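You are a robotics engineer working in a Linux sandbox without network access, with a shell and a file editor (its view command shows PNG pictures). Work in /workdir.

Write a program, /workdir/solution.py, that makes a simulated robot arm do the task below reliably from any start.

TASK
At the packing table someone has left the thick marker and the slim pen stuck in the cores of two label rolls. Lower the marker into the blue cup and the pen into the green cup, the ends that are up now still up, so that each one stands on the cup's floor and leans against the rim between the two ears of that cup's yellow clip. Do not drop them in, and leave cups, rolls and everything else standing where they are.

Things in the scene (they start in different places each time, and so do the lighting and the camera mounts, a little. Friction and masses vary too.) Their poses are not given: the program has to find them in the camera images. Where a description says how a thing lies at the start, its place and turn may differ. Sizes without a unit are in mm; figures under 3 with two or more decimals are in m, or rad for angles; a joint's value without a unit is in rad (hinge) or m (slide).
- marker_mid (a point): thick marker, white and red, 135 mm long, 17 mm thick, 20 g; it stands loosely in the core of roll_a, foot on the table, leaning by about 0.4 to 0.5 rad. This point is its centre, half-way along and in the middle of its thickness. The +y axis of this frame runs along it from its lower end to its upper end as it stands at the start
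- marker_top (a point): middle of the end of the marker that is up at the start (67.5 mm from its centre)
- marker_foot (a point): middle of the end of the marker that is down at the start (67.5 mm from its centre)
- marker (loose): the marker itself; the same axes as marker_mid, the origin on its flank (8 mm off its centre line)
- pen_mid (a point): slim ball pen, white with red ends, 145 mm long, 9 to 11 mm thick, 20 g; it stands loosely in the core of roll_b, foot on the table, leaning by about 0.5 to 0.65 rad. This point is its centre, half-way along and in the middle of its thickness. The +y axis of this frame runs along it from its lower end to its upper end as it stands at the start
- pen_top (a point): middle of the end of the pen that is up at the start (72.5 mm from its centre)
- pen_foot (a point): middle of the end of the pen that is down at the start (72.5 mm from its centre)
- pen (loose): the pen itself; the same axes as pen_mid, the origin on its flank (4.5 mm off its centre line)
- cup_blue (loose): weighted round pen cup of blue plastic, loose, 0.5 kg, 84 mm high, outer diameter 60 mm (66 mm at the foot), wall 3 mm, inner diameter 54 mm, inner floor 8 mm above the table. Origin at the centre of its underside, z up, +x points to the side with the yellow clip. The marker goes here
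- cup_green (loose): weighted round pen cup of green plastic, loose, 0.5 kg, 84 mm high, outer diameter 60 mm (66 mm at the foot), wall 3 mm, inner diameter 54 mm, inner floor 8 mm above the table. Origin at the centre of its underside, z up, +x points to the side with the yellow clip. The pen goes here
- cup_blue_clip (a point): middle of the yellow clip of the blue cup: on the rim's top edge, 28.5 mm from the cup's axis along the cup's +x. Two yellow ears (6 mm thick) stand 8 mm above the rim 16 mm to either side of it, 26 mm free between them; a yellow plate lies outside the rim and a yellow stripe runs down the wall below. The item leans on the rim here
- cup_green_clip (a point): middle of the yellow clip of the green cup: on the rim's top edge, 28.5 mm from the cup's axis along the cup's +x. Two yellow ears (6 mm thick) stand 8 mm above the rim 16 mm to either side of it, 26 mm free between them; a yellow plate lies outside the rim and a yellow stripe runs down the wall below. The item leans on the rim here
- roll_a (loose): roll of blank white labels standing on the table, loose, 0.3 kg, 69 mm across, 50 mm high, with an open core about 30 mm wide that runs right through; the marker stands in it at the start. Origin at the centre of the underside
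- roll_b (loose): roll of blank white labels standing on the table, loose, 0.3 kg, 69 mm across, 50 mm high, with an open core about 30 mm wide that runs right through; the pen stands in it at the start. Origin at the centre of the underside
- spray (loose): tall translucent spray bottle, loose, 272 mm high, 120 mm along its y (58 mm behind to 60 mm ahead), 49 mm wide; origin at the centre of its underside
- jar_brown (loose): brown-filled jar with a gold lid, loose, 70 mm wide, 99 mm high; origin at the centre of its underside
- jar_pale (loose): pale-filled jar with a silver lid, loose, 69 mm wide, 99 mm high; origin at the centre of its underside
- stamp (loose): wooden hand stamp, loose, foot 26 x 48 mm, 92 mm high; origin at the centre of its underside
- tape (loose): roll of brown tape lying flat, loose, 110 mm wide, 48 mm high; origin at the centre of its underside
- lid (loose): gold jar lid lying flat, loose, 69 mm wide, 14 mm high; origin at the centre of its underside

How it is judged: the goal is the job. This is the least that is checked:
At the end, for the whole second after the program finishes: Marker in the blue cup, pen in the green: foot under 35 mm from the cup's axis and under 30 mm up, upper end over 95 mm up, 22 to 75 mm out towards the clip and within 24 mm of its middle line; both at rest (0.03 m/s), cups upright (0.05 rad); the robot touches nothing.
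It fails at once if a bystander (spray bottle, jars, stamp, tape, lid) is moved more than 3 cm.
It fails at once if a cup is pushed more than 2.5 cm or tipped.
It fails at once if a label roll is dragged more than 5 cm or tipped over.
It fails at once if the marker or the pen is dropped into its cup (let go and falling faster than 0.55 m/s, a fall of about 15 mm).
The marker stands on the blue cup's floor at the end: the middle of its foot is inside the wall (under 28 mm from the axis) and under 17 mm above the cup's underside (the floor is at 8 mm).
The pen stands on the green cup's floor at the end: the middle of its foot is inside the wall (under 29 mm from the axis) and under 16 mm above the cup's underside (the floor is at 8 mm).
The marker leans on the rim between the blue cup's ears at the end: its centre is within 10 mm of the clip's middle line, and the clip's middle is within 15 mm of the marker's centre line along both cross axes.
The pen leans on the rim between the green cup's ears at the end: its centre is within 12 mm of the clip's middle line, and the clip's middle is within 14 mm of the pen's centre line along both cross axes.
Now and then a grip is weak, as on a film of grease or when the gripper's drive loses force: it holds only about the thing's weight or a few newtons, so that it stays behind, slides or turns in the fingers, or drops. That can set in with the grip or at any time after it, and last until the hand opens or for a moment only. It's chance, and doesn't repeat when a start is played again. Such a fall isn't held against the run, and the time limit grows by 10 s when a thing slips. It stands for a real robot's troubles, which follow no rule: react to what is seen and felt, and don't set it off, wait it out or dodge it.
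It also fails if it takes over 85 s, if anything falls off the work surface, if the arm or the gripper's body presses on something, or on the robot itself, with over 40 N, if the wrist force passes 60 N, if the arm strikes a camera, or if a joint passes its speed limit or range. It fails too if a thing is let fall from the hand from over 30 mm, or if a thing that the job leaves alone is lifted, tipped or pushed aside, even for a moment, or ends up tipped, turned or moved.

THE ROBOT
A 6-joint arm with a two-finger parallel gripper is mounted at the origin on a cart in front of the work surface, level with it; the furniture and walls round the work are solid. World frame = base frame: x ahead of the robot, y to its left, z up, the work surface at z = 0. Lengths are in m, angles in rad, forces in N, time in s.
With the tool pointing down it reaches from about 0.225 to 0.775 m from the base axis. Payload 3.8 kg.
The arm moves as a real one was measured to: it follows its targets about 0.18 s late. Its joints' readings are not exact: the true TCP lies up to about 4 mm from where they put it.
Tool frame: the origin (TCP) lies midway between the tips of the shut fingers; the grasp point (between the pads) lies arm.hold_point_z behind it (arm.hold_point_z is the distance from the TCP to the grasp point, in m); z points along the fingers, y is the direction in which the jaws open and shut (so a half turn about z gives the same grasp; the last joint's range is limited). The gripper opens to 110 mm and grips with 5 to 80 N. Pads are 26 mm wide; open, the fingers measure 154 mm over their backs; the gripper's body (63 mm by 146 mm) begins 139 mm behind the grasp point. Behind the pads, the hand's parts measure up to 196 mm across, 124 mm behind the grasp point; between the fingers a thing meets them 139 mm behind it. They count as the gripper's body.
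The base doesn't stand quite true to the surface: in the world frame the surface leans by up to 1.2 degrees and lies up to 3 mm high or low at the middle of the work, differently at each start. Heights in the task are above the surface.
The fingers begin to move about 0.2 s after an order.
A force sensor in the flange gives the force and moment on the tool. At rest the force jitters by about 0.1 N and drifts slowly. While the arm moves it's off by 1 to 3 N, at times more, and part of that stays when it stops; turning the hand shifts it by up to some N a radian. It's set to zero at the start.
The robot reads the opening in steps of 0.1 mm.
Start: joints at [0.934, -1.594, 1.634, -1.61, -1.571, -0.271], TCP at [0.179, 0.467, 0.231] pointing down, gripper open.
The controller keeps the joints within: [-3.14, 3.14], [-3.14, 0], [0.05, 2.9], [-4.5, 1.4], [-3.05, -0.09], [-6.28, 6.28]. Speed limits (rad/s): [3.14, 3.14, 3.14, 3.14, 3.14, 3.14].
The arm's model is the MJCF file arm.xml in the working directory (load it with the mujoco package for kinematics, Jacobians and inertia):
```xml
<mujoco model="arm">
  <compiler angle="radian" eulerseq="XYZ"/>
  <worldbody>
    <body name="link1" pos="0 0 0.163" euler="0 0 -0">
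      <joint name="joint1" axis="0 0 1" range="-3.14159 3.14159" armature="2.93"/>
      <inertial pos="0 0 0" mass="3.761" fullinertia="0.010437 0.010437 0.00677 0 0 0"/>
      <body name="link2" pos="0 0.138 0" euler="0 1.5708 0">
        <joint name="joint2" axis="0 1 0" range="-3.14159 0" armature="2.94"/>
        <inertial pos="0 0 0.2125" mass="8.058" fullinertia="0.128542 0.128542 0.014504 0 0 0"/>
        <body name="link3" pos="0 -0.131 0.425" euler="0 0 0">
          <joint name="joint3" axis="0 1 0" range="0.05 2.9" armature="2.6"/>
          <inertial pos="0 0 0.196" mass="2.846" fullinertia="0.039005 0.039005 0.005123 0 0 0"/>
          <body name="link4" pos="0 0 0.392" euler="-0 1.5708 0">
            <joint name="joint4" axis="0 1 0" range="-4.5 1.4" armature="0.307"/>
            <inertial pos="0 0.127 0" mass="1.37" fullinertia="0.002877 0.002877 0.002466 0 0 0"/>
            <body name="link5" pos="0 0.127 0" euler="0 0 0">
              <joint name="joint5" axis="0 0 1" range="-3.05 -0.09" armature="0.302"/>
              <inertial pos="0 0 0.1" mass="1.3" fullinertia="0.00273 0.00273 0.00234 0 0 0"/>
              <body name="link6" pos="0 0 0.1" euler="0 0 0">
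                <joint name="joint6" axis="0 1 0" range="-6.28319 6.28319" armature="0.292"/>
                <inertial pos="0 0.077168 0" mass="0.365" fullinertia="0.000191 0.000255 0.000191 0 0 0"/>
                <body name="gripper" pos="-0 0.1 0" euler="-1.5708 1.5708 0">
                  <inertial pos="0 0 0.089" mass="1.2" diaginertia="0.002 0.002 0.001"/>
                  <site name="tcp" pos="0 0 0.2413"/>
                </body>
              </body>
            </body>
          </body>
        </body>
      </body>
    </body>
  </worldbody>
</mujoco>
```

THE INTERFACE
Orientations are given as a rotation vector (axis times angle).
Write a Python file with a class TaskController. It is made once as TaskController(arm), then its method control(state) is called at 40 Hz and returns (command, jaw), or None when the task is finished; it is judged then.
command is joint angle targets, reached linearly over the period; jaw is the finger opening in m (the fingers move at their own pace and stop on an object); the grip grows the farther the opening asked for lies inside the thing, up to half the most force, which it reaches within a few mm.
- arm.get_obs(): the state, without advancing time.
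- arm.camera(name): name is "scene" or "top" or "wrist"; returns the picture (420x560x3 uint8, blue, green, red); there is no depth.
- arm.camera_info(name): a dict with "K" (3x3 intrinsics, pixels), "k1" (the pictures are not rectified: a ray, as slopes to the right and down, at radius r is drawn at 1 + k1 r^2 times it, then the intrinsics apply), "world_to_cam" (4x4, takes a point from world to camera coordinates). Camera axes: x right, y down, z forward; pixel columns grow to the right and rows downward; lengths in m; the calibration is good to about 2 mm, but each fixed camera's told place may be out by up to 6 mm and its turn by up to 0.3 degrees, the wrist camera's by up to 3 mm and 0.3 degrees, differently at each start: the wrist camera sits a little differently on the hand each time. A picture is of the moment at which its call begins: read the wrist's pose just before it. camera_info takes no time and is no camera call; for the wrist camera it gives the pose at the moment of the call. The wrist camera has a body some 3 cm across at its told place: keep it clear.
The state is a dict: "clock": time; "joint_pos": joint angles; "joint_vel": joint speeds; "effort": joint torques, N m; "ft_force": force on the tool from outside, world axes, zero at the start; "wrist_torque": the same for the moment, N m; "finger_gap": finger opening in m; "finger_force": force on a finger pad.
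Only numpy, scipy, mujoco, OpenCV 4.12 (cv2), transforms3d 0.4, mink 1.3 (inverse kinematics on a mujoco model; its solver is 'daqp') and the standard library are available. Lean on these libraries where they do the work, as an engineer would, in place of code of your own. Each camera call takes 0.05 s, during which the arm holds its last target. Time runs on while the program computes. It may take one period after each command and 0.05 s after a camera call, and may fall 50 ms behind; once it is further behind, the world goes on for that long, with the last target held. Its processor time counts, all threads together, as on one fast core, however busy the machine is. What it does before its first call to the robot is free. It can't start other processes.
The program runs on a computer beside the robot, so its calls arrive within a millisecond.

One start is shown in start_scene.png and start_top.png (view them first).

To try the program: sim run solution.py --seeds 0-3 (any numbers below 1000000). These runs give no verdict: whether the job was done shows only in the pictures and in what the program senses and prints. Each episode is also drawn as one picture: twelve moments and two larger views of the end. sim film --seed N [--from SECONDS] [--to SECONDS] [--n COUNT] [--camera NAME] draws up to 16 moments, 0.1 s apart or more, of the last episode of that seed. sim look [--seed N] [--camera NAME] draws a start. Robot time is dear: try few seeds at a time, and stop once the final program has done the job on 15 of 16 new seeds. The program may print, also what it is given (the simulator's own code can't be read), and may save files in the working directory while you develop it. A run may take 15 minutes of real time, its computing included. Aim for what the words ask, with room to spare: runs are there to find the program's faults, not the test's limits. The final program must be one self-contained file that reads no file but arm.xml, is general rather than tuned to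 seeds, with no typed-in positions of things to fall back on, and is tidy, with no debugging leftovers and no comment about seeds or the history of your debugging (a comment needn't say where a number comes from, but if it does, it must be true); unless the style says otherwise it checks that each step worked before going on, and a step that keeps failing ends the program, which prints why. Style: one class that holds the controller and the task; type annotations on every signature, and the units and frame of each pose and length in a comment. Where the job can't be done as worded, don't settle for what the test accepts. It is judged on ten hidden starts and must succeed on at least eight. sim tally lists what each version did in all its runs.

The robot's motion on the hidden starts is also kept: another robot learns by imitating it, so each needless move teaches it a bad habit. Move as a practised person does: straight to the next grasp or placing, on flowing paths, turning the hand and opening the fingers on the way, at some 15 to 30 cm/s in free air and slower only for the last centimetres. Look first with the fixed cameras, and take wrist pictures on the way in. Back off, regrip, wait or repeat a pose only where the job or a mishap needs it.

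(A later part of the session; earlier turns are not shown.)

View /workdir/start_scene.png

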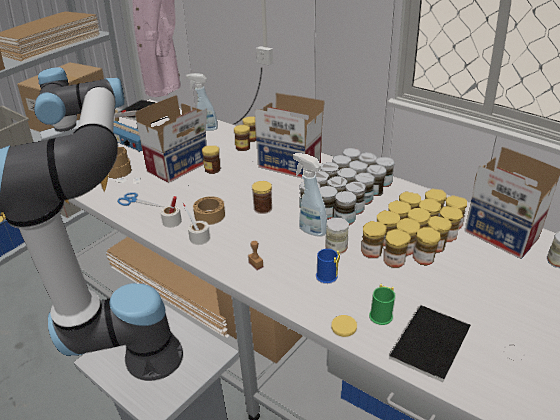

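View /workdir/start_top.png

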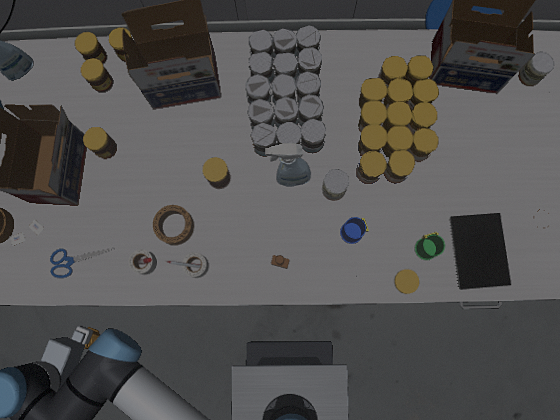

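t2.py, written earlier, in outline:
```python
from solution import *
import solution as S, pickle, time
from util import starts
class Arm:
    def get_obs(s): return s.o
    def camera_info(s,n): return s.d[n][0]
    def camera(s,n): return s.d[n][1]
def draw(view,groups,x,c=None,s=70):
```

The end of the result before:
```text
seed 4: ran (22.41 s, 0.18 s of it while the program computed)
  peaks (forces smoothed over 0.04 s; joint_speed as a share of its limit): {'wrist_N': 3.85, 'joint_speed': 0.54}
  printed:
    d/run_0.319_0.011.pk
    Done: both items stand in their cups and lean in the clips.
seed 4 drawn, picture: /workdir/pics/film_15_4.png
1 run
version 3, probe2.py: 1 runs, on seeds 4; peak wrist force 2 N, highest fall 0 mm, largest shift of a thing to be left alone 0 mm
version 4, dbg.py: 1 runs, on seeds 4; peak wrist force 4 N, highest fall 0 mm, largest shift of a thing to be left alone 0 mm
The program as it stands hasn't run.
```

```bash
cd /workdir; cat > rv.py <<'E'
import sys
from t2 import *
def load(f):
    log,pics=pickle.load(open(f,'rb'));a=Arm();c=TaskController(a);V=[]
    for p in pics:
        a.o=p['obs'];a.d={p['name']:(p['info'],p['im'])};c.mount_error=p['mount'];V.append(c.look(p['name']))
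    return log,pics,V,c
if __name__=='__main__':
  np.set_printoptions(precision=1,suppress=True,linewidth=170)
  log,pics,V,c=load(sys.argv[1]);A=[]
  lo,hi=(map(float,sys.argv[2:4]) if len(sys.argv)>2 else (0,999))
  for p,v in list(zip(pics,V))[2:]:
    if p['name']!='wrist' or not lo<=p['obs']['clock']<=hi: continue
    it=min(p['items'],key=lambda i:min(np.linalg.norm((i.track.x[1]-v.pose[:3])[:2]),np.linalg.norm((p['cups'][i.cup].track.x[0]-v.pose[:3])[:2])+(0 if getattr(i,'held',None) else 9)));cup=p['cups'][it.cup]
    held=getattr(it,'held',None) and p['obs']['finger_gap']<.02
    x=to_world(v.pose,it.held.x) if held else it.track.x
    G=[(w[:,:0],w@x+o,u,k) for w,o,u,k in item_outline(v,it,x)]
    G+=[(w[:,:0],w@cup.track.x+o,u,k) for w,o,u,k in cup_outline(v,it.cup,cup.track.x)]
    E=cup.track.x+EAR_OUT*bearing(cup.heading)+np.outer([-1,1],EAR_SIDE*bearing(cup.heading+np.pi/2))+.089*UP
    G+=[(np.zeros((2,0)),E,0*E,'e')]
    im=draw(v,G,np.zeros((0,3)),(305,178),80);cv2.putText(im,'%.2f'%p['obs']['clock'],(5,20),0,.6,(0,0,0),2);A.append(im)
    print('%.2f'%p['obs']['clock'],it.name,'tcp',v.pose[:3]*1e3,*(('held',it.held.x.ravel()*1e3,round(getattr(it.held,'support',0),2),'cup',cup.track.x[0]*1e3,round(cup.track.support,2),np.degrees(cup.heading).round()) if held else (x.ravel()*1e3,round(getattr(it.track,'support',0),2))))
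  sheet(A[:30],5)
  import os
  if os.environ.get('L'):
    for st,cm,dt in log:
      if lo<=st['clock']<=hi:
        c.state=st;print('%.3f'%st['clock'],c.hand_pose()[:3]*1e3,np.array(st['ft_force']),np.array(st['wrist_torque'])*100,'%.1f %.1f'%(st['finger_gap']*1e3,st['finger_force']),cm and round(cm[1]*1e3,1),int(dt*1e3))
E
L=1 python rv.py d/run_0.319_0.011.pk > o.txt; head -24 o.txt; awk 'NR>24 && (($1>3.6&&$1<5.6)||($1>9.5&&$1<12.2))' o.txt
```

View /workdir/pics/A.png

View /workdir/pics/film_15_4.png

```text
3.83 marker tcp [ 515.5 -306.8  185.1] [ 514.7 -392.5    5.8  572.2 -394.1  127.9  526.1 -392.8    2.1] 0.87
4.18 marker tcp [ 547.  -376.9  173.1] [ 513.5 -392.1    5.5  572.8 -394.3  126.8  526.5 -393.     1.6] 0.87
4.48 marker tcp [ 561.2 -392.7  134.2] [ 512.7 -391.8    5.7  573.  -394.3  126.5  526.4 -392.9    1.6] 0.87
4.73 marker tcp [ 562.5 -393.8  103.3] [ 512.3 -391.6    6.2  572.9 -394.3  126.8  526.2 -392.8    2. ] 0.87
8.08 pen tcp [560.6  -6.9 248.1] [ 536.5 -137.1    2.4  506.2  -69.   126.8  530.  -122.5    0. ] 0
8.53 marker tcp [554.8 113.8 232.8] held [-44.   -0.   92.1   8.6  -0.  -32.3] 0 cup [510.6 182.4  -1.4] 0.85 29.0
8.88 marker tcp [549.9 189.4 218.7] held [-44.   -0.   92.1   8.6  -0.  -32.3] 0 cup [509.8 182.2  -0.6] 0.97 29.0
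9.18 marker tcp [543.4 200.1 177.5] held [-44.   -0.   92.1   8.6  -0.  -32.3] 0 cup [509.3 181.9   0.5] 0.98 29.0
9.48 marker tcp [536.6 197.  128.9] held [-44.   -0.   92.1   8.6  -0.  -32.3] 0 cup [509.  181.7   1.5] 0.98 30.0
9.78 marker tcp [533.6 195.6 111.2] held [-44.   -0.   92.1   8.6  -0.  -32.3] 0 cup [508.8 181.5   2.1] 1.0 30.0
10.96 marker tcp [533.3 195.5 102. ] held [-44.   -0.   92.1   8.6  -0.  -32.3] 0 cup [508.8 181.5   2.1] 1.0 30.0
11.83 marker tcp [532.9 195.5 118.2] [494.9 173.5  10.2 540.4 199.8 134.5] 0
13.21 pen tcp [516.6  -4.4 176.1] [ 538.4 -138.7    3.8  512.5  -64.9  126.1  538.1 -122.5    1.2] 0.79
13.56 pen tcp [512.9 -66.2 168.1] [ 539.2 -138.6    3.2  512.4  -65.1  125.3  538.  -122.7    0.6] 0.95
13.86 pen tcp [516.9 -77.6 129.2] [ 539.2 -139.     3.1  512.4  -65.2  125.1  537.8 -122.8    0.6] 0.97
14.11 pen tcp [517.7 -79.9  98.3] [ 539.1 -139.3    3.5  512.2  -65.2  125.2  537.5 -122.9    1. ] 0.95
16.68 marker tcp [565.2 128.8 224.4] held [-44.   -0.   92.1   8.6  -0.  -32.3] 0 cup [508.8 181.5   2.1] 1.0 30.0
17.13 pen tcp [605.  243.7 226.4] held [-53.   -0.   92.4  12.7  -0.  -36.9] 0 cup [612.4 282.1   0.4] 0.94 61.0
17.48 pen tcp [629.8 313.5 218.5] held [-53.   -0.   92.4  12.7  -0.  -36.9] 0 cup [612.6 282.    1.4] 0.88 64.0
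17.78 pen tcp [633.6 320.6 176.4] held [-53.   -0.   92.4  12.7  -0.  -36.9] 0 cup [612.4 282.    1.6] 0.88 63.0
18.08 pen tcp [628.9 314.4 128.2] held [-53.   -0.   92.4  12.7  -0.  -36.9] 0 cup [612.1 281.7   1.7] 0.88 63.0
18.38 pen tcp [627.4 311.6 111.1] held [-53.   -0.   92.4  12.7  -0.  -36.9] 0 cup [612.  281.6   1.7] 0.88 64.0
19.58 pen tcp [626.6 311.4 100.8] held [-53.   -0.   92.4  12.7  -0.  -36.9] 0 cup [612.  281.6   1.7] 0.88 64.0
20.51 pen tcp [626.5 311.4 120.3] [603.3 263.8   8.7 632.1 322.8 138. ] 0
3.608 [ 491.3 -251.1  188.4] [9.3 6.2 0.1] [ 10.7 -34.2   9. ] 44.9 0.0 45.0 0
3.633 [ 494.  -257.3  188. ] [ 9.1  4.8 -0.8] [ 12.2 -32.7   8.6] 44.9 0.0 45.0 0
3.658 [ 496.7 -263.5  187.7] [ 8.4  4.3 -1.6] [ 10.  -32.5   8.8] 44.9 0.0 45.0 0
3.683 [ 499.4 -269.7  187.3] [ 8.6  3.3 -0.1] [  8.  -32.2   8.3] 44.9 0.0 45.0 1
3.708 [ 502.1 -275.9  186.9] [9.2 4.1 0.8] [  8.5 -33.1   8.5] 44.9 0.0 45.0 1
3.733 [ 504.7 -282.1  186.6] [10.2  3.2  1. ] [  8.7 -33.6   9.3] 44.9 0.0 45.0 0
3.758 [ 507.4 -288.2  186.2] [9.  3.7 0.3] [ 10.6 -33.2   8.1] 44.9 0.0 45.0 0
3.783 [ 510.1 -294.4  185.8] [ 9.   3.2 -0.1] [  8.  -32.7   7.9] 44.9 0.0 45.0 2
3.808 [ 512.8 -300.6  185.5] [ 8.7  1.9 -0. ] [  5.9 -32.6   6.6] 44.9 0.0 45.0 2
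3.833 [ 515.5 -306.8  185.1] [9.  2.2 0. ] [  6.5 -34.2   8.7] 44.9 0.0 45.0 108
3.908 [ 523.8 -325.8  184. ] [ 8.6 -0.2 -1.2] [-22.  -47.    6.3] 44.9 0.0 45.0 1
3.933 [ 526.2 -331.7  183.5] [ 9.   0.7 -0.5] [-14.7 -35.1   6.8] 44.9 0.0 45.0 1
3.958 [ 528.5 -337.1  183.1] [ 8.3  1.2 -1.1] [  8.  -33.4   7.7] 44.9 0.0 45.0 0
3.983 [ 530.9 -342.5  182.6] [8.4 0.4 0. ] [ -0.6 -34.5   6.9] 44.9 0.0 45.0 0
4.008 [ 533.2 -347.8  182. ] [ 8.7  0.5 -0.9] [ -4.4 -34.7   5.5] 44.9 0.0 45.0 0
4.033 [ 535.4 -352.9  181.3] [ 8.8  0.2 -1.4] [ -7.9 -34.4   5.9] 44.9 0.0 45.0 2
4.058 [ 537.5 -357.7  180.4] [ 8.2  0.7 -0.7] [-10.6 -35.4   5.3] 44.9 0.0 45.0 0
4.083 [ 539.5 -362.3  179.3] [ 8.5  0.3 -1. ] [-13.2 -34.    5.1] 44.9 0.0 45.0 0
4.108 [ 541.5 -366.4  178.1] [ 8.5  0.2 -0.5] [-12.1 -33.3   7. ] 44.9 0.0 45.0 0
4.133 [ 543.4 -370.3  176.6] [ 8.5 -0.8 -0.6] [-13.7 -32.9   5.7] 44.9 0.0 45.0 0
4.158 [ 545.2 -373.7  175. ] [ 7.7 -1.3  0.2] [-14.2 -31.4   4.3] 44.9 0.0 45.0 1
4.183 [ 547.  -376.9  173.1] [ 8.4 -1.5  0.8] [-14.  -33.6   6.2] 44.9 0.0 45.0 42
4.258 [ 552.1 -384.2  165.6] [ 8.9 -0.6 -1.2] [-16.6 -43.    4.3] 44.9 0.0 45.0 1
4.283 [ 553.5 -385.9  162.8] [ 9.2 -0.2 -2.1] [ -9.6 -38.3   5.7] 44.9 0.0 45.0 0
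4.308 [ 554.9 -387.3  159.9] [ 7.8 -0.6  0.3] [-10.3 -33.    5.3] 44.9 0.0 45.0 1
4.333 [ 556.1 -388.6  156.8] [8.7 0.4 0.1] [ -9.  -38.8   5.4] 44.9 0.0 45.0 0
4.358 [ 557.3 -389.7  153.5] [8.4 0.2 0.3] [ -8.1 -37.9   5.2] 44.9 0.0 45.0 2
4.383 [ 558.4 -390.6  149.8] [ 8.2 -0.   0.3] [ -7.2 -38.7   6.2] 44.9 0.0 45.0 3
4.408 [ 559.3 -391.3  146. ] [ 8.3 -0.8  1. ] [ -7.  -38.7   4.8] 44.9 0.0 45.0 1
4.433 [ 560.  -391.9  142.1] [ 8.9 -1.1  0.3] [ -6.  -40.2   6.3] 44.9 0.0 45.0 0
4.458 [ 560.7 -392.3  138.1] [ 8.4 -0.5 -0.5] [ -5.  -39.3   6. ] 44.9 0.0 45.0 0
4.483 [ 561.2 -392.7  134.2] [ 8.1 -0.1 -0.7] [ -7.2 -41.2   5.5] 44.9 0.0 45.0 39
4.558 [ 562.1 -393.4  122.5] [ 8.4  1.  -1.7] [ -5.7 -43.7   4.7] 44.9 0.0 45.0 0
4.583 [ 562.2 -393.5  119. ] [ 8.3  0.7 -1.7] [ -1.9 -41.1   4. ] 44.9 0.0 45.0 0
4.608 [ 562.3 -393.6  115.8] [ 8.9 -0.2 -0.3] [ -3.3 -41.8   5.2] 44.9 0.0 45.0 0
4.633 [ 562.4 -393.7  112.9] [ 9.3  0.1 -0.1] [ -4.  -42.8   5.4] 44.9 0.0 45.0 0
4.658 [ 562.5 -393.7  110.1] [ 9.7  0.1 -0.9] [ -3.5 -41.    4.8] 44.9 0.0 45.0 0
4.683 [ 562.5 -393.8  107.6] [ 9.  -0.6 -1.3] [ -3.9 -41.9   4.8] 44.9 0.0 45.0 1
4.708 [ 562.5 -393.8  105.3] [ 8.8 -0.1 -0.6] [ -3.4 -42.3   6.1] 44.9 0.0 45.0 0
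4.733 [ 562.5 -393.8  103.3] [ 8.9 -0.2 -0.3] [ -3.4 -39.7   5.5] 44.9 0.0 45.0 48
4.808 [ 562.4 -393.8   99. ] [ 8.4 -0.6 -0.2] [ -3.2 -42.5   5.6] 44.9 0.0 45.0 0
4.833 [ 562.4 -393.8   98. ] [8.8 0.1 0.1] [ -1.5 -41.9   4.8] 44.9 0.0 45.0 0
4.858 [ 562.4 -393.8   97.3] [8.6 0.1 0.4] [ -3.  -41.8   5.9] 44.9 0.0 45.0 0
4.883 [ 562.4 -393.8   96.7] [ 8.1 -0.  -0.1] [ -0.8 -41.6   5.6] 44.9 0.0 45.0 0
4.908 [ 562.4 -393.8   96.2] [ 8.7 -0.2 -0.7] [ -3.2 -43.8   4.4] 44.9 0.0 45.0 0
4.933 [ 562.4 -393.8   95.9] [8.4 0.2 0.4] [ -2.8 -42.6   4.7] 44.9 0.0 45.0 0
4.958 [ 562.4 -393.8   95.6] [8.1 0.3 0.1] [ -3.4 -43.6   5.2] 44.9 0.0 45.0 0
4.983 [ 562.4 -393.8   95.4] [ 8.  -0.   0.2] [ -3.  -41.2   4.5] 44.9 0.0 45.0 0
5.008 [ 562.4 -393.8   95.3] [ 8.   0.6 -0.2] [ -2.  -42.1   4.7] 44.9 0.0 45.0 0
5.033 [ 562.4 -393.8   95.2] [ 8.1  0.1 -0. ] [ -3.5 -43.    3.9] 44.9 0.0 45.0 1
5.058 [ 562.3 -393.8   95.2] [ 8.3 -0.1 -0.2] [ -1.2 -42.2   6. ] 44.9 0.0 45.0 0
5.083 [ 562.3 -393.8   95.2] [ 8.4  0.3 -0.4] [ -2.7 -42.9   6.1] 44.9 0.0 45.0 0
5.108 [ 562.3 -393.8   95.2] [ 7.9  0.3 -0.1] [ -2.  -44.2   3. ] 44.9 0.0 45.0 0
5.133 [ 562.3 -393.8   95.2] [8.3 0.1 0.2] [ -3.6 -43.1   4.6] 44.9 0.0 45.0 1
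5.158 [ 562.3 -393.8   95.2] [ 8.4  0.1 -0.1] [ -2.5 -41.5   4.9] 44.9 0.0 13.0 0
5.183 [ 562.3 -393.8   95.2] [ 8.3  0.  -0.2] [ -1.2 -42.9   5. ] 44.9 0.0 13.0 0
5.208 [ 562.3 -393.8   95.2] [8.4 0.3 0. ] [ -2.3 -43.9   5.3] 44.9 0.0 13.0 0
5.233 [ 562.3 -393.8   95.2] [ 8.4 -0.3 -0.2] [ -3.7 -43.8   5. ] 44.9 0.0 13.0 0
5.258 [ 562.2 -393.8   95.2] [ 8.1 -0.3  0. ] [ -1.4 -41.8   4.8] 44.9 0.0 13.0 0
5.283 [ 562.2 -393.8   95.2] [ 8.2 -0.   0.1] [ -2.6 -44.2   2.8] 44.9 0.0 13.0 1
5.308 [ 562.2 -393.8   95.2] [ 8.5 -0.1 -0.1] [ -3.  -42.7   5. ] 44.9 0.0 13.0 0
5.333 [ 562.2 -393.8   95.2] [ 8.9 -0.1  0.1] [ -4.  -42.2   6. ] 44.9 0.0 13.0 0
5.358 [ 562.2 -393.8   95.2] [8.2 0.6 0.3] [ -1.9 -42.1   5.1] 44.9 0.0 13.0 1
5.383 [ 562.2 -393.8   95.2] [8.3 0.2 0. ] [ -4.  -42.6   5.2] 41.9 0.0 13.0 0
5.408 [ 562.2 -393.8   95.2] [8.5 0.  0.1] [ -3.3 -42.7   5.7] 35.9 0.0 13.0 0
5.433 [ 562.2 -393.8   95.2] [8.1 0.8 0.2] [ -2.3 -42.1   6.4] 27.9 0.0 13.0 0
5.458 [ 562.2 -393.8   95.2] [8.5 0.1 0.1] [ -0.6 -41.    5.2] 21.9 0.0 13.0 0
5.483 [ 562.2 -393.8   95.2] [8.3 0.3 0.2] [ -2.5 -42.1   4.8] 18.2 0.0 13.0 0
5.508 [ 562.2 -393.8   95.2] [8.3 0.1 0.3] [ -1.9 -42.9   5.2] 16.0 0.0 13.0 0
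5.533 [ 562.2 -393.8   95.2] [ 8.5 -0.1 -0.1] [ -2.8 -42.6   5.2] 14.8 0.1 13.0 0
5.558 [ 562.2 -393.8   95.2] [ 8.3  0.4 -0.1] [ -2.6 -43.2   5.7] 14.1 0.6 13.0 1
5.583 [ 562.2 -393.8   95.2] [8.6 0.4 0.5] [ -1.7 -43.    6.2] 13.7 1.2 13.0 1
9.558 [535.3 196.3 120.9] [ 9.1  1.8 -0.3] [  3.6 -26.8   8.3] 13.0 2.8 13.0 0
9.583 [534.9 196.2 118.8] [ 9.2  2.1 -0.1] [  5.1 -26.5   8.6] 13.0 2.8 13.0 0
9.608 [534.7 196.  117.1] [ 9.3  1.8 -0.8] [  5.6 -25.7   7.8] 13.0 2.8 13.0 1
9.633 [534.4 195.9 115.6] [ 9.5  2.8 -0.3] [  6.  -27.3   8.3] 13.0 2.8 13.0 0
9.658 [534.3 195.8 114.3] [9.5 2.2 0. ] [  5.6 -29.7   8.3] 13.0 2.8 13.0 1
9.683 [534.1 195.7 113.3] [ 9.1  2.4 -0.1] [  5.  -26.4   8. ] 13.0 2.8 13.0 0
9.708 [533.9 195.6 112.6] [9.1 2.  0.1] [  5.9 -26.1   9. ] 13.0 2.8 13.0 0
9.733 [533.9 195.6 112. ] [ 8.9  2.1 -0. ] [  5.8 -29.6   9.8] 13.0 2.8 13.0 0
9.758 [533.8 195.6 111.6] [ 9.   2.1 -0.4] [  6.3 -28.2   9. ] 13.0 2.8 13.0 1
9.783 [533.6 195.6 111.2] [ 9.1  2.1 -0. ] [  5.1 -29.5   9.5] 13.0 2.8 13.0 31
9.858 [533.4 195.6 110.9] [9.3 2.1 0.3] [  5.7 -27.6   8.4] 13.0 2.8 13.0 0
9.883 [533.3 195.6 110.8] [8.9 2.2 0.5] [  6.9 -28.6   7.3] 13.0 2.8 13.0 2
9.908 [533.3 195.6 110.8] [9.  2.3 0.1] [  7.6 -28.4   8.4] 13.0 2.8 13.0 0
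9.933 [533.2 195.6 110.8] [9.3 2.5 0.3] [  6.2 -28.8   8. ] 13.0 2.8 13.0 0
9.958 [533.2 195.6 110.8] [9.2 2.2 0.2] [  5.8 -30.    9.5] 13.0 2.8 13.0 0
9.983 [533.2 195.6 110.8] [9.5 1.8 0.2] [  6.5 -28.6   7.8] 13.0 2.8 13.0 2
10.008 [533.1 195.6 110.8] [9.4 2.4 0.5] [  7.4 -28.6   8.6] 13.0 2.8 13.0 0
10.033 [533.1 195.6 110.8] [ 9.1  2.6 -0. ] [  7.6 -29.3   9.1] 13.0 2.8 13.0 0
10.058 [533.1 195.6 110.7] [9.2 2.7 0.1] [  6.1 -28.4   9.1] 13.0 2.8 13.0 0
10.083 [533.1 195.6 110.6] [8.9 2.9 0. ] [  6.5 -29.2   8.2] 13.0 2.8 13.0 2
10.108 [533.1 195.5 110.5] [ 9.4  2.5 -0.1] [  6.6 -29.4   8.5] 13.0 2.8 13.0 0
10.133 [533.  195.5 110.4] [9.  2.3 0.2] [  6.4 -28.2   8.8] 13.0 2.8 13.0 0
10.158 [533.  195.5 110.2] [9.2 2.6 0.2] [  6.1 -28.6   8.5] 13.0 2.8 13.0 0
10.183 [533.  195.5 110. ] [9.1 2.6 0.3] [  6.1 -29.1   9. ] 13.0 2.8 13.0 1
10.208 [533.  195.5 109.8] [9.6 2.7 0.4] [  6.9 -28.    8.2] 13.0 2.8 13.0 1
10.233 [533.  195.5 109.5] [9.1 3.  0. ] [  7.8 -27.8   9.1] 13.0 2.8 13.0 0
10.258 [532.9 195.5 109.3] [8.9 2.4 0.2] [  5.5 -27.7   7.4] 13.0 2.8 13.0 0
10.283 [532.9 195.5 109. ] [9.1 2.3 0.3] [  5.5 -27.3   6.8] 13.0 2.8 13.0 0
10.308 [532.9 195.5 108.6] [9.3 2.3 0.2] [  4.3 -28.1   8.4] 13.0 2.8 13.0 0
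10.333 [532.9 195.5 108.3] [8.3 2.1 0.2] [  5.8 -28.9   8. ] 13.0 2.8 13.0 0
10.358 [532.9 195.5 108. ] [ 9.3  2.4 -0.4] [  6.6 -28.6   7.9] 13.0 2.8 13.0 1
10.383 [532.9 195.5 107.7] [9.2 2.4 0.3] [  5.5 -28.3   7.3] 13.0 2.8 13.0 1
10.408 [532.9 195.5 107.3] [ 8.4  2.5 -0.2] [  6.4 -27.7   9.3] 13.0 2.8 13.0 1
10.433 [532.9 195.5 107. ] [8.4 2.5 0.2] [  5.1 -27.6   9.1] 13.0 2.8 13.0 1
10.458 [532.9 195.5 106.6] [8.8 2.4 0.1] [  6.2 -27.4   7.4] 13.0 2.8 13.0 0
10.483 [532.9 195.5 106.3] [9.  2.3 0.2] [  5.6 -26.7   8.5] 13.0 2.8 13.0 0
10.508 [532.9 195.5 105.9] [8.6 2.4 0.1] [  5.1 -28.2   7.8] 13.0 2.8 13.0 0
10.533 [532.9 195.5 105.6] [8.7 2.3 0.3] [  6.7 -27.7   7.9] 13.0 2.8 13.0 2
10.558 [532.9 195.5 105.3] [ 9.6  2.3 -0.3] [  6.6 -28.    7.8] 13.0 2.8 13.0 0
10.583 [532.9 195.5 104.9] [ 9.2  2.4 -0.1] [  6.  -27.8   7.7] 13.0 2.8 13.0 1
10.608 [532.9 195.5 104.6] [9.1 2.8 0.4] [  7.7 -27.6   8.8] 13.0 2.8 13.0 0
10.633 [532.9 195.5 104.2] [ 8.7  2.3 -0.2] [  5.4 -28.5   6.9] 13.0 2.8 13.0 0
10.658 [532.9 195.5 103.9] [9.2 2.4 0.5] [  8.8 -30.2   9.1] 13.0 2.8 13.0 0
10.683 [532.9 195.5 103.5] [8.9 2.5 1. ] [  9.2 -33.    8. ] 13.0 2.8 13.0 0
10.708 [532.9 195.5 103.2] [9.4 2.6 1. ] [ 10.2 -33.3   8.2] 13.0 2.8 13.0 0
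10.733 [533.  195.5 102.9] [9.5 2.2 1.2] [ 10.4 -35.8   8.1] 13.0 2.8 13.0 2
10.758 [533.  195.5 102.6] [9.3 2.5 1.5] [ 12.4 -35.4   7.8] 13.0 2.8 13.0 3
10.783 [533.  195.5 102.2] [9.5 2.6 2.1] [ 18.8 -49.7   7.9] 13.0 2.9 13.0 2
10.808 [533.1 195.5 102. ] [10.   2.6  3.2] [ 25.2 -63.5   9.8] 13.0 3.0 13.0 0
10.833 [533.2 195.5 101.7] [10.9  3.   4.2] [ 30.4 -76.5   9. ] 13.0 3.0 13.0 0
10.858 [533.3 195.6 101.6] [10.7  3.3  4.3] [ 33.  -76.8   9.8] 13.0 3.0 13.0 0
10.883 [533.3 195.6 101.7] [9.9 3.1 4.1] [ 28.8 -68.9   9.1] 13.0 3.0 13.0 0
10.908 [533.3 195.6 101.8] [9.9 3.1 3.4] [ 24.5 -60.8   9.4] 13.0 3.0 13.0 1
10.933 [533.3 195.6 101.9] [10.   3.2  2.7] [ 18.9 -55.3   8.6] 13.0 3.0 13.0 0
10.958 [533.3 195.5 102. ] [9.7 2.9 2.6] [ 17.3 -49.3   8.8] 13.0 2.9 31.0 23
11.033 [533.2 195.5 102.2] [9.5 2.8 1.9] [ 12.  -42.    8.1] 13.0 2.9 31.0 0
11.058 [533.2 195.5 102.2] [9.5 2.9 1.7] [ 12.2 -42.1   8.9] 13.0 2.9 31.0 0
11.083 [533.2 195.5 102.3] [9.3 2.9 1.8] [ 10.6 -41.3   7.3] 13.0 2.9 31.0 0
11.108 [533.2 195.5 102.3] [9.4 2.5 1.2] [ 10.4 -39.    8.2] 13.0 2.9 31.0 0
11.133 [533.1 195.5 102.3] [9.3 2.9 1.6] [ 11.  -39.    8.3] 13.0 2.9 31.0 0
11.158 [533.2 195.5 102.3] [9.3 2.7 1.5] [ 11.5 -37.9   7. ] 13.0 2.9 31.0 0
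11.183 [533.1 195.5 102.3] [9.7 2.5 1.4] [  9.9 -37.9   9.1] 13.0 2.9 31.0 0
11.208 [533.1 195.5 102.3] [9.4 2.7 1.2] [ 10.1 -37.7   9.2] 13.0 2.9 31.0 0
11.233 [533.1 195.5 102.3] [9.2 2.4 0.5] [  5.6 -28.1   7.8] 16.0 0.0 31.0 0
11.258 [533.1 195.5 102.3] [8.9 2.6 0.6] [  7.2 -28.2   8.1] 21.6 0.0 31.0 0
11.283 [533.  195.5 102.3] [8.8 2.4 0.3] [  5.8 -27.3   8.4] 25.5 0.0 31.0 2
11.308 [533.  195.5 102.3] [ 9.3  2.5 -0.1] [  5.7 -26.6   9.1] 27.8 0.0 31.0 0
11.333 [533.  195.5 102.2] [9.1 2.5 0.3] [  7.3 -28.1   8.1] 29.0 0.0 31.0 1
11.358 [533.  195.5 102.2] [9.1 2.4 0.1] [  7.2 -27.7   8.2] 29.9 0.0 31.0 0
11.383 [533.  195.5 102.2] [8.8 2.7 0.5] [  7.7 -28.7   6.8] 30.3 0.0 31.0 0
11.408 [533.  195.5 102.2] [8.8 2.7 0.3] [  6.2 -27.3   9.3] 30.6 0.0 31.0 1
11.433 [533.  195.5 102.3] [8.9 2.5 0.3] [  6.8 -27.9   8.1] 30.8 0.0 31.0 0
11.458 [533.  195.5 102.2] [8.9 2.5 0.3] [  5.7 -28.1   8.2] 30.8 0.0 31.0 0
11.483 [533.  195.5 102.2] [9.2 2.9 0. ] [  6.9 -28.2   7.7] 31.0 0.0 31.0 0
11.508 [533.  195.5 102.3] [9.1 2.7 0.2] [  7.4 -27.3   8.7] 31.0 0.0 31.0 0
11.533 [533.  195.5 102.3] [ 8.8  2.9 -0.2] [  7.8 -28.4   7.5] 31.0 0.0 31.0 0
11.558 [533.  195.5 102.4] [8.7 2.6 0.1] [  6.9 -26.4   8.3] 31.0 0.0 31.0 1
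11.583 [533.  195.5 102.6] [ 8.9  2.6 -0.3] [  7.6 -28.9   8.1] 31.0 0.0 31.0 0
11.608 [532.9 195.5 102.9] [ 8.9  2.5 -0.3] [  7.  -29.6   6.9] 31.0 0.0 31.0 0
11.633 [532.9 195.5 103.4] [ 9.   2.4 -1. ] [  6.8 -28.7   8. ] 31.0 0.0 31.0 0
11.658 [532.9 195.5 104.1] [ 9.5  3.1 -0.9] [  7.5 -29.8   8.6] 31.0 0.0 31.0 0
11.683 [532.9 195.5 105.1] [ 9.2  2.5 -1. ] [  7.4 -28.    7.7] 31.0 0.0 31.0 0
11.708 [532.9 195.5 106.4] [ 9.7  2.7 -1.2] [  6.2 -29.    8.3] 31.0 0.0 31.0 0
11.733 [532.8 195.5 108. ] [ 9.3  2.9 -1.5] [  6.  -28.3  10.6] 31.0 0.0 31.0 2
11.758 [532.8 195.4 110. ] [ 9.   3.1 -1.7] [  6.7 -30.9   8.4] 31.0 0.0 31.0 0
11.783 [532.9 195.4 112.4] [ 9.2  2.1 -1.5] [  8.8 -27.3   8.6] 31.0 0.0 31.0 2
11.808 [532.9 195.4 115.1] [ 9.4  2.4 -0.7] [  6.7 -27.8   8.5] 31.0 0.0 31.0 0
11.833 [532.9 195.5 118.2] [ 8.5  2.1 -1.5] [  5.9 -29.1   7.8] 31.0 0.0 37.4 30
11.908 [533.  195.5 129.5] [8.  2.  0.5] [  7.1 -27.    8.5] 31.0 0.0 37.4 0
11.933 [533.2 195.5 133.5] [8.8 2.3 1.3] [  7.4 -34.4   7.2] 31.0 0.0 37.4 1
11.958 [533.3 195.5 137.4] [9.1 2.2 0.2] [  7.3 -29.5   8.5] 31.0 0.0 37.4 0
11.983 [533.2 195.5 141.3] [ 9.6  2.2 -0.1] [  8.  -27.3   9.8] 31.0 0.0 37.4 0
12.008 [533.3 195.5 145.3] [9.2 1.7 0.2] [  7.9 -27.5   9.3] 31.0 0.0 37.4 1
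12.033 [533.3 195.4 149.3] [ 9.3  1.6 -0.2] [ 11.  -28.    8.8] 31.0 0.0 37.4 0
12.058 [533.3 195.3 153.1] [ 8.4  2.7 -0.1] [ 12.  -29.7   7.3] 31.0 0.0 37.4 0
12.083 [533.3 195.  156.7] [9.6 2.7 0.2] [ 13.2 -30.5   7.4] 31.0 0.0 37.4 1
12.108 [533.3 194.6 160.1] [9.1 2.7 0.2] [ 15.8 -30.    7.8] 33.3 0.0 37.4 1
12.133 [533.3 194.  163.1] [9.1 3.1 0.6] [ 17.7 -28.9   8.7] 34.9 0.0 37.4 0
12.158 [533.2 193.2 165.7] [8.9 3.6 1. ] [ 20.  -29.5   8.2] 36.0 0.0 37.4 1
12.183 [533.1 192.1 168. ] [9.3 3.6 1.2] [ 19.9 -31.1   7. ] 36.6 0.0 37.4 0
```

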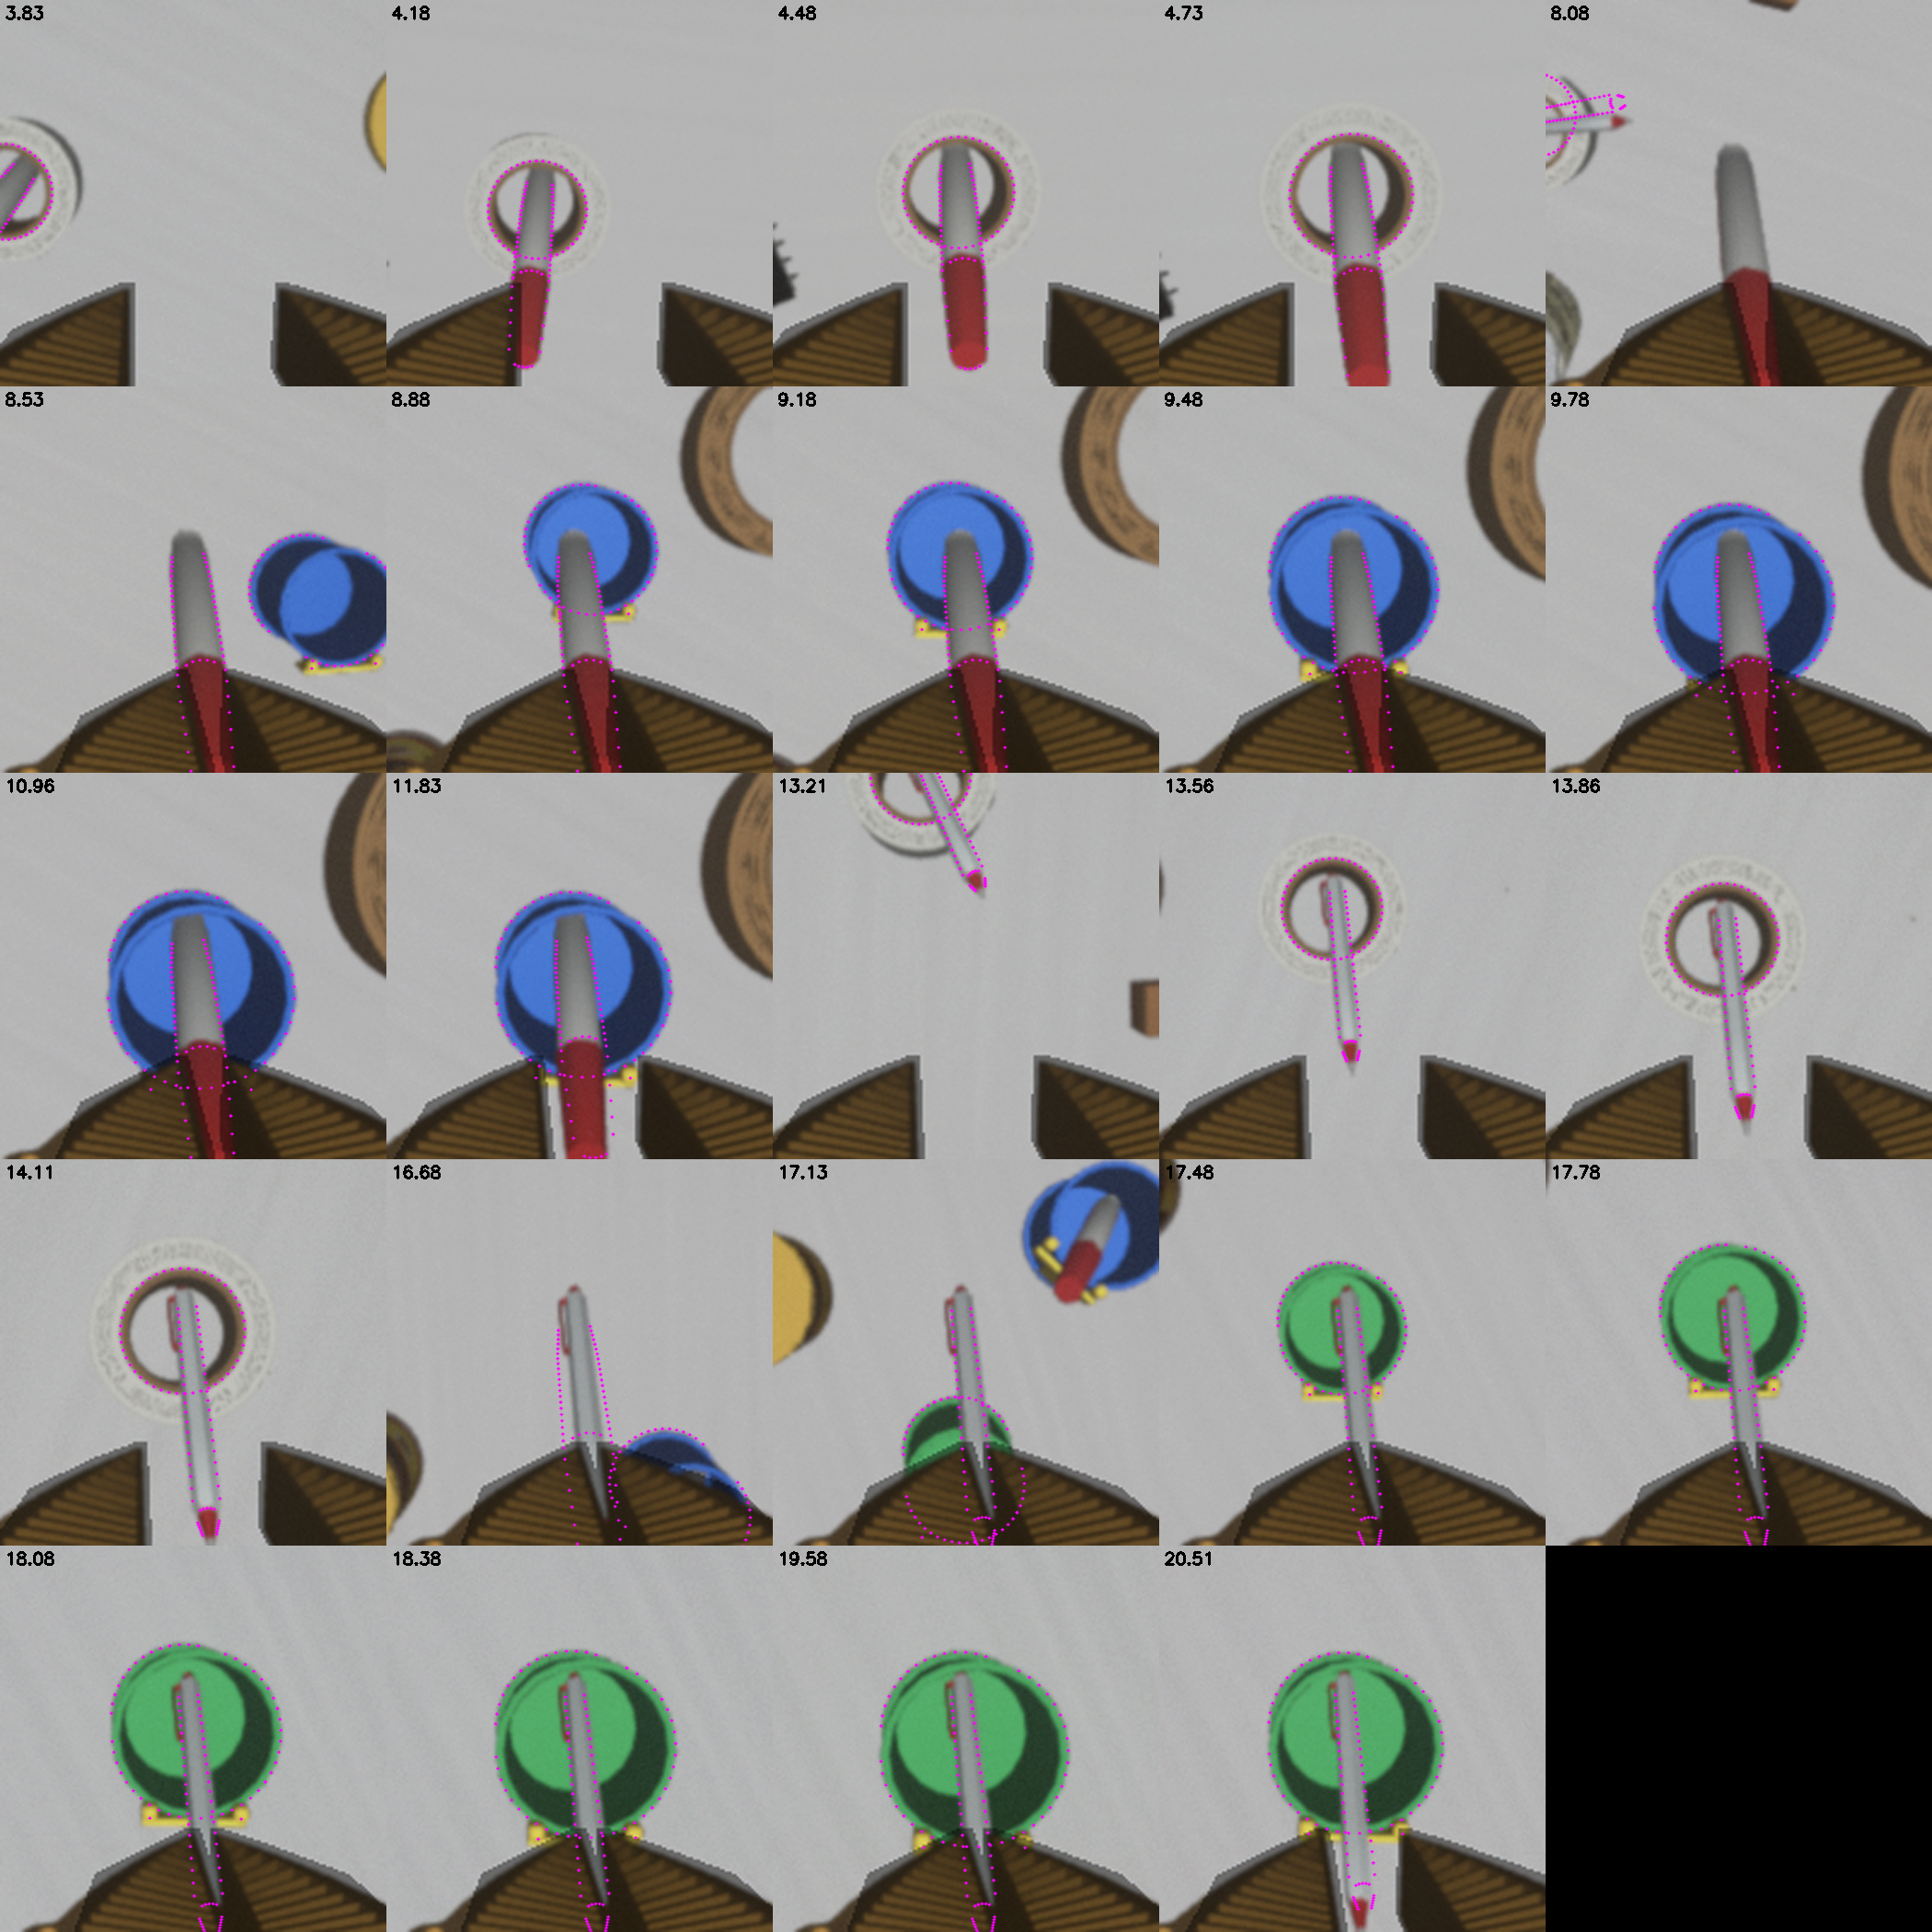

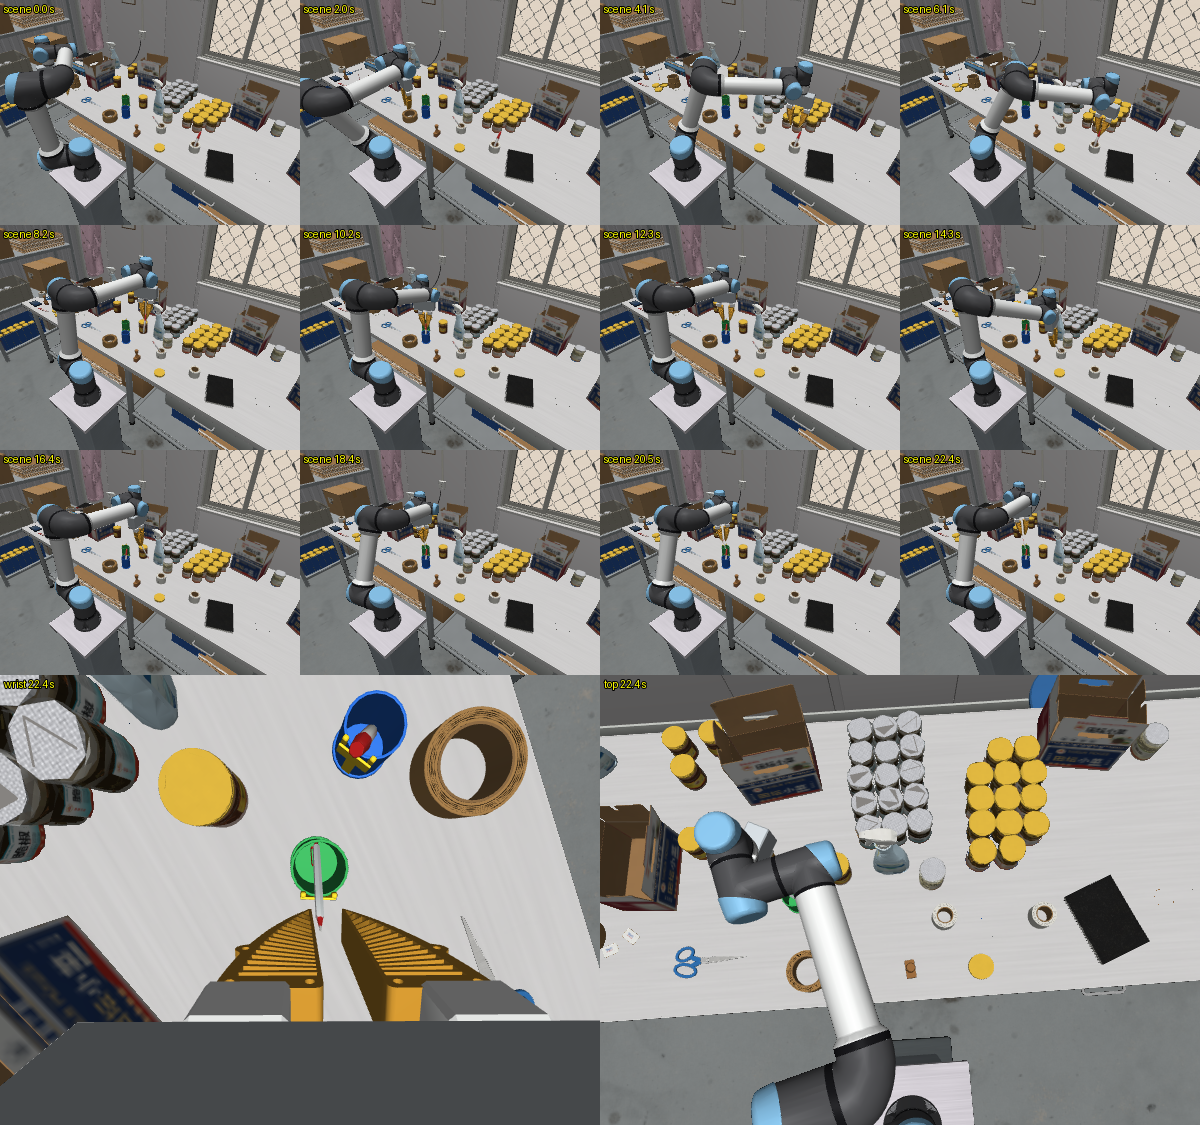

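```bash
cd /workdir; awk 'NR>24 && (($1>14.75&&$1<15.5)||($1>19.0&&$1<19.6))' o.txt; cat > prof.py <<'E'
from rv import *
import cProfile,pstats,copy
log,pics,V,c=load('d/run_0.319_0.011.pk');c.cups=pics[3]['cups']
def f():
  for i in range(20):
    p=pics[3];c.arm.o=p['obs'];c.arm.d={'wrist':(p['info'],p['im'])};v=c.look('wrist');c.watch_item(v,copy.deepcopy(pics[1]['items'][0]))
cProfile.run('f()','/tmp/p');pstats.Stats('/tmp/p').sort_stats('cumtime').print_stats(16)
E
python prof.py | cut -c1-130
```

```text
14.758 [517.9 -80.7  89.8] [5.5 7.7 0.4] [47.9 -7.5 11.9] 34.4 0.0 5.4 0
14.783 [517.9 -80.7  89.8] [5.4 7.8 0. ] [47.7 -7.5 13. ] 28.2 0.0 5.4 0
14.808 [517.9 -80.7  89.8] [5.2 8.  0.2] [47.5 -7.3 13.2] 20.4 0.0 5.4 0
14.833 [517.9 -80.7  89.8] [5.2 7.9 0.3] [48.7 -6.2 13.7] 14.2 0.0 5.4 0
14.858 [517.9 -80.7  89.8] [5.2 7.9 0.2] [46.4 -7.8 12.6] 10.7 0.0 5.4 2
14.883 [517.9 -80.7  89.8] [5.4 8.  0.1] [48.9 -7.7 14.7] 8.5 0.4 5.4 0
14.908 [517.9 -80.7  89.8] [ 5.5  7.7 -0.4] [ 49.8 -14.4  15.7] 7.3 2.8 5.4 0
14.933 [517.9 -80.7  89.8] [5.9 8.3 0.1] [ 56.1 -25.2  16.3] 6.6 7.0 5.4 0
14.958 [517.9 -80.7  89.8] [5.8 7.8 0.3] [ 56.1 -31.5  18.1] 6.2 11.4 5.4 0
14.983 [517.9 -80.7  89.8] [6.4 8.  0.1] [ 56.5 -30.8  17.6] 6.0 14.4 5.4 0
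15.008 [518.  -80.7  89.8] [5.9 8.1 0.2] [ 58.2 -33.4  17.5] 5.9 16.0 5.4 0
15.033 [518.  -80.7  89.8] [5.9 8.5 0.3] [ 56.8 -34.4  20.3] 5.9 16.8 5.4 0
15.058 [518.  -80.7  89.8] [5.7 8.1 0.1] [ 56.  -32.   18.5] 5.9 17.3 5.4 0
15.083 [518.  -80.7  89.8] [6.1 7.7 0.4] [ 56.8 -31.2  18.7] 5.8 17.5 5.4 8
15.108 [518.  -80.7  89.8] [ 5.9  7.9 -0.1] [ 56.3 -31.6  18.4] 5.8 17.6 5.4 1
15.133 [518.  -80.7  89.8] [ 6.2  7.9 -0. ] [ 56.8 -33.1  17.6] 5.8 17.6 5.4 1
15.158 [518.  -80.7  89.8] [ 5.9  7.9 -0.3] [ 56.5 -32.4  17.4] 5.8 17.6 5.4 1
15.183 [518.  -80.7  89.8] [5.7 7.6 0.1] [ 54.9 -33.4  18.4] 5.8 17.6 5.4 0
15.208 [517.9 -80.7  89.9] [ 6.3  7.9 -0.2] [ 52.3 -33.1  18.9] 5.8 17.6 5.4 0
15.233 [517.9 -80.6  89.9] [ 6.2  7.7 -0.1] [ 48.1 -31.3  16.7] 5.8 17.6 5.4 1
15.258 [517.8 -80.6  90.1] [ 6.3  7.4 -0.6] [ 47.6 -28.6  16.4] 5.8 17.5 5.4 0
15.283 [517.8 -80.5  90.5] [ 6.1  7.3 -0.5] [ 45.7 -27.4  16.5] 5.8 17.5 5.4 0
15.308 [517.7 -80.3  91. ] [ 6.2  7.5 -1.5] [ 43.1 -16.9  15.9] 5.8 17.4 5.4 3
15.333 [517.5 -80.1  91.8] [ 6.2  6.9 -1.7] [ 42.1 -12.   13.5] 5.8 17.4 5.4 2
15.358 [517.4 -79.8  92.9] [ 5.6  6.9 -1.8] [44.6 -9.6 12.4] 5.8 17.4 5.4 2
15.383 [517.2 -79.3  94.3] [ 6.   7.6 -1.6] [46.3 -7.8 13.1] 5.8 17.4 5.4 0
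15.408 [517.  -78.8  96.2] [ 5.5  7.  -1.9] [45.9 -7.1 14. ] 5.8 17.4 5.4 2
15.433 [516.7 -78.2  98.5] [ 5.3  7.2 -2. ] [43.3 -8.  13.9] 5.8 17.4 5.4 0
15.458 [516.5 -77.4 101.2] [ 4.7  7.6 -1.9] [45.4 -8.  12.9] 5.8 17.4 5.4 0
15.483 [516.2 -76.5 104.4] [ 4.6  7.1 -2.1] [44.9 -7.  12.3] 5.8 17.4 5.4 1
19.008 [626.5 311.4 106.3] [8.6 5.2 0.2] [ 15.7 -26.6  11.5] 5.8 17.4 5.4 0
19.033 [626.5 311.4 105.9] [8.4 5.1 0.8] [ 15.3 -26.6  12.1] 5.8 17.4 5.4 1
19.058 [626.5 311.4 105.6] [ 8.6  5.3 -0. ] [ 14.3 -26.6  11.1] 5.8 17.4 5.4 0
19.083 [626.5 311.4 105.2] [8.7 4.8 0.3] [ 15.6 -26.7  10.6] 5.8 17.4 5.4 2
19.108 [626.5 311.4 104.9] [ 8.4  5.1 -0.4] [ 15.6 -27.4  11.1] 5.8 17.4 5.4 0
19.133 [626.5 311.4 104.5] [ 8.2  5.5 -0.5] [ 16.1 -26.3  10.5] 5.8 17.4 5.4 1
19.158 [626.5 311.4 104.2] [8.5 5.5 0.5] [ 16.2 -26.   10. ] 5.8 17.4 5.4 0
19.183 [626.5 311.4 103.8] [8.2 5.7 0.1] [ 16.  -26.6  11.6] 5.8 17.4 5.4 0
19.208 [626.5 311.4 103.5] [8.1 5.3 0.2] [ 15.3 -27.1  11.1] 5.8 17.4 5.4 2
19.233 [626.5 311.4 103.2] [8.4 5.8 0.2] [ 16.4 -26.2   9.7] 5.8 17.4 5.4 2
19.258 [626.5 311.4 102.8] [ 8.3  5.2 -0.1] [ 14.7 -26.1  10.8] 5.8 17.4 5.4 0
19.283 [626.5 311.4 102.5] [ 8.3  5.  -0. ] [ 15.4 -26.6  10.3] 5.8 17.4 5.4 0
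19.308 [626.5 311.4 102.1] [ 8.4  5.  -0.1] [ 15.3 -27.6  11. ] 5.8 17.4 5.4 0
19.333 [626.5 311.4 101.8] [8.6 4.7 0.6] [ 17.5 -26.1  10.4] 5.8 17.4 5.4 1
19.358 [626.5 311.4 101.4] [8.2 5.6 0.9] [ 18.6 -27.6  10.5] 5.8 17.4 5.4 2
19.383 [626.5 311.4 101.1] [8.4 5.3 1.8] [ 22.8 -29.1  10.2] 5.8 17.4 5.4 2
19.408 [626.6 311.4 100.8] [8.6 5.6 2.3] [ 26.5 -29.3   9.4] 5.8 17.4 5.4 0
19.433 [626.6 311.5 100.6] [9.1 5.8 2.5] [ 31.1 -33.5  10.3] 5.8 17.5 5.4 0
19.458 [626.6 311.5 100.4] [8.4 6.5 2.1] [ 32.4 -36.5  10.6] 5.8 17.4 5.4 1
19.483 [626.6 311.5 100.4] [8.7 5.5 2.3] [ 23.1 -31.9  10.5] 5.8 17.4 5.4 0
19.508 [626.6 311.5 100.5] [8.2 5.4 1.9] [ 15.6 -27.2  12. ] 5.8 17.4 5.4 1
19.533 [626.6 311.4 100.6] [8.3 5.2 1.7] [ 10.  -22.7  10.1] 5.8 17.4 5.4 1
19.558 [626.6 311.4 100.7] [8.6 5.1 1.3] [  6.7 -23.7  10.9] 5.8 17.4 5.4 1
19.583 [626.6 311.4 100.8] [8.4 4.9 0.8] [  6.  -22.9  11.4] 5.8 17.4 23.4 20
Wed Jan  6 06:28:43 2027    /tmp/p

         176804 function calls (175724 primitive calls) in 1.008 seconds

   Ordered by: cumulative time
   List reduced from 233 to 16 due to restriction <16>

   ncalls  tottime  percall  cumtime  percall filename:lineno(function)
        1    0.000    0.000    1.008    1.008 {built-in method builtins.exec}
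        1    0.000    0.000    1.008    1.008 <string>:1(<module>)
        1    0.001    0.001    1.008    1.008 /workdir/prof.py:4(f)
       20    0.001    0.000    0.904    0.045 /workdir/solution.py:709(watch_item)
       20    0.077    0.004    0.896    0.045 /workdir/solution.py:168(fit_outline)
      500    0.064    0.000    0.410    0.001 /workdir/solution.py:137(find_edges)
      100    0.001    0.000    0.207    0.002 /workdir/solution.py:712(<lambda>)
      100    0.014    0.000    0.206    0.002 /workdir/solution.py:226(item_outline)
      600    0.013    0.000    0.121    0.000 /workdir/solution.py:148(contrast)
     3500    0.018    0.000    0.110    0.000 /workdir/solution.py:124(sample)
     3000    0.109    0.000    0.109    0.000 /workdir/solution.py:145(along)
     1640    0.093    0.000    0.107    0.000 /workdir/solution.py:108(project)
       20    0.003    0.000    0.093    0.005 /workdir/solution.py:630(look)
     3500    0.070    0.000    0.070    0.000 {remap}
     1200    0.048    0.000    0.066    0.000 /workdir/solution.py:87(hue)
     1200    0.002    0.000    0.060    0.000 /workdir/solution.py:157(<genexpr>)
```

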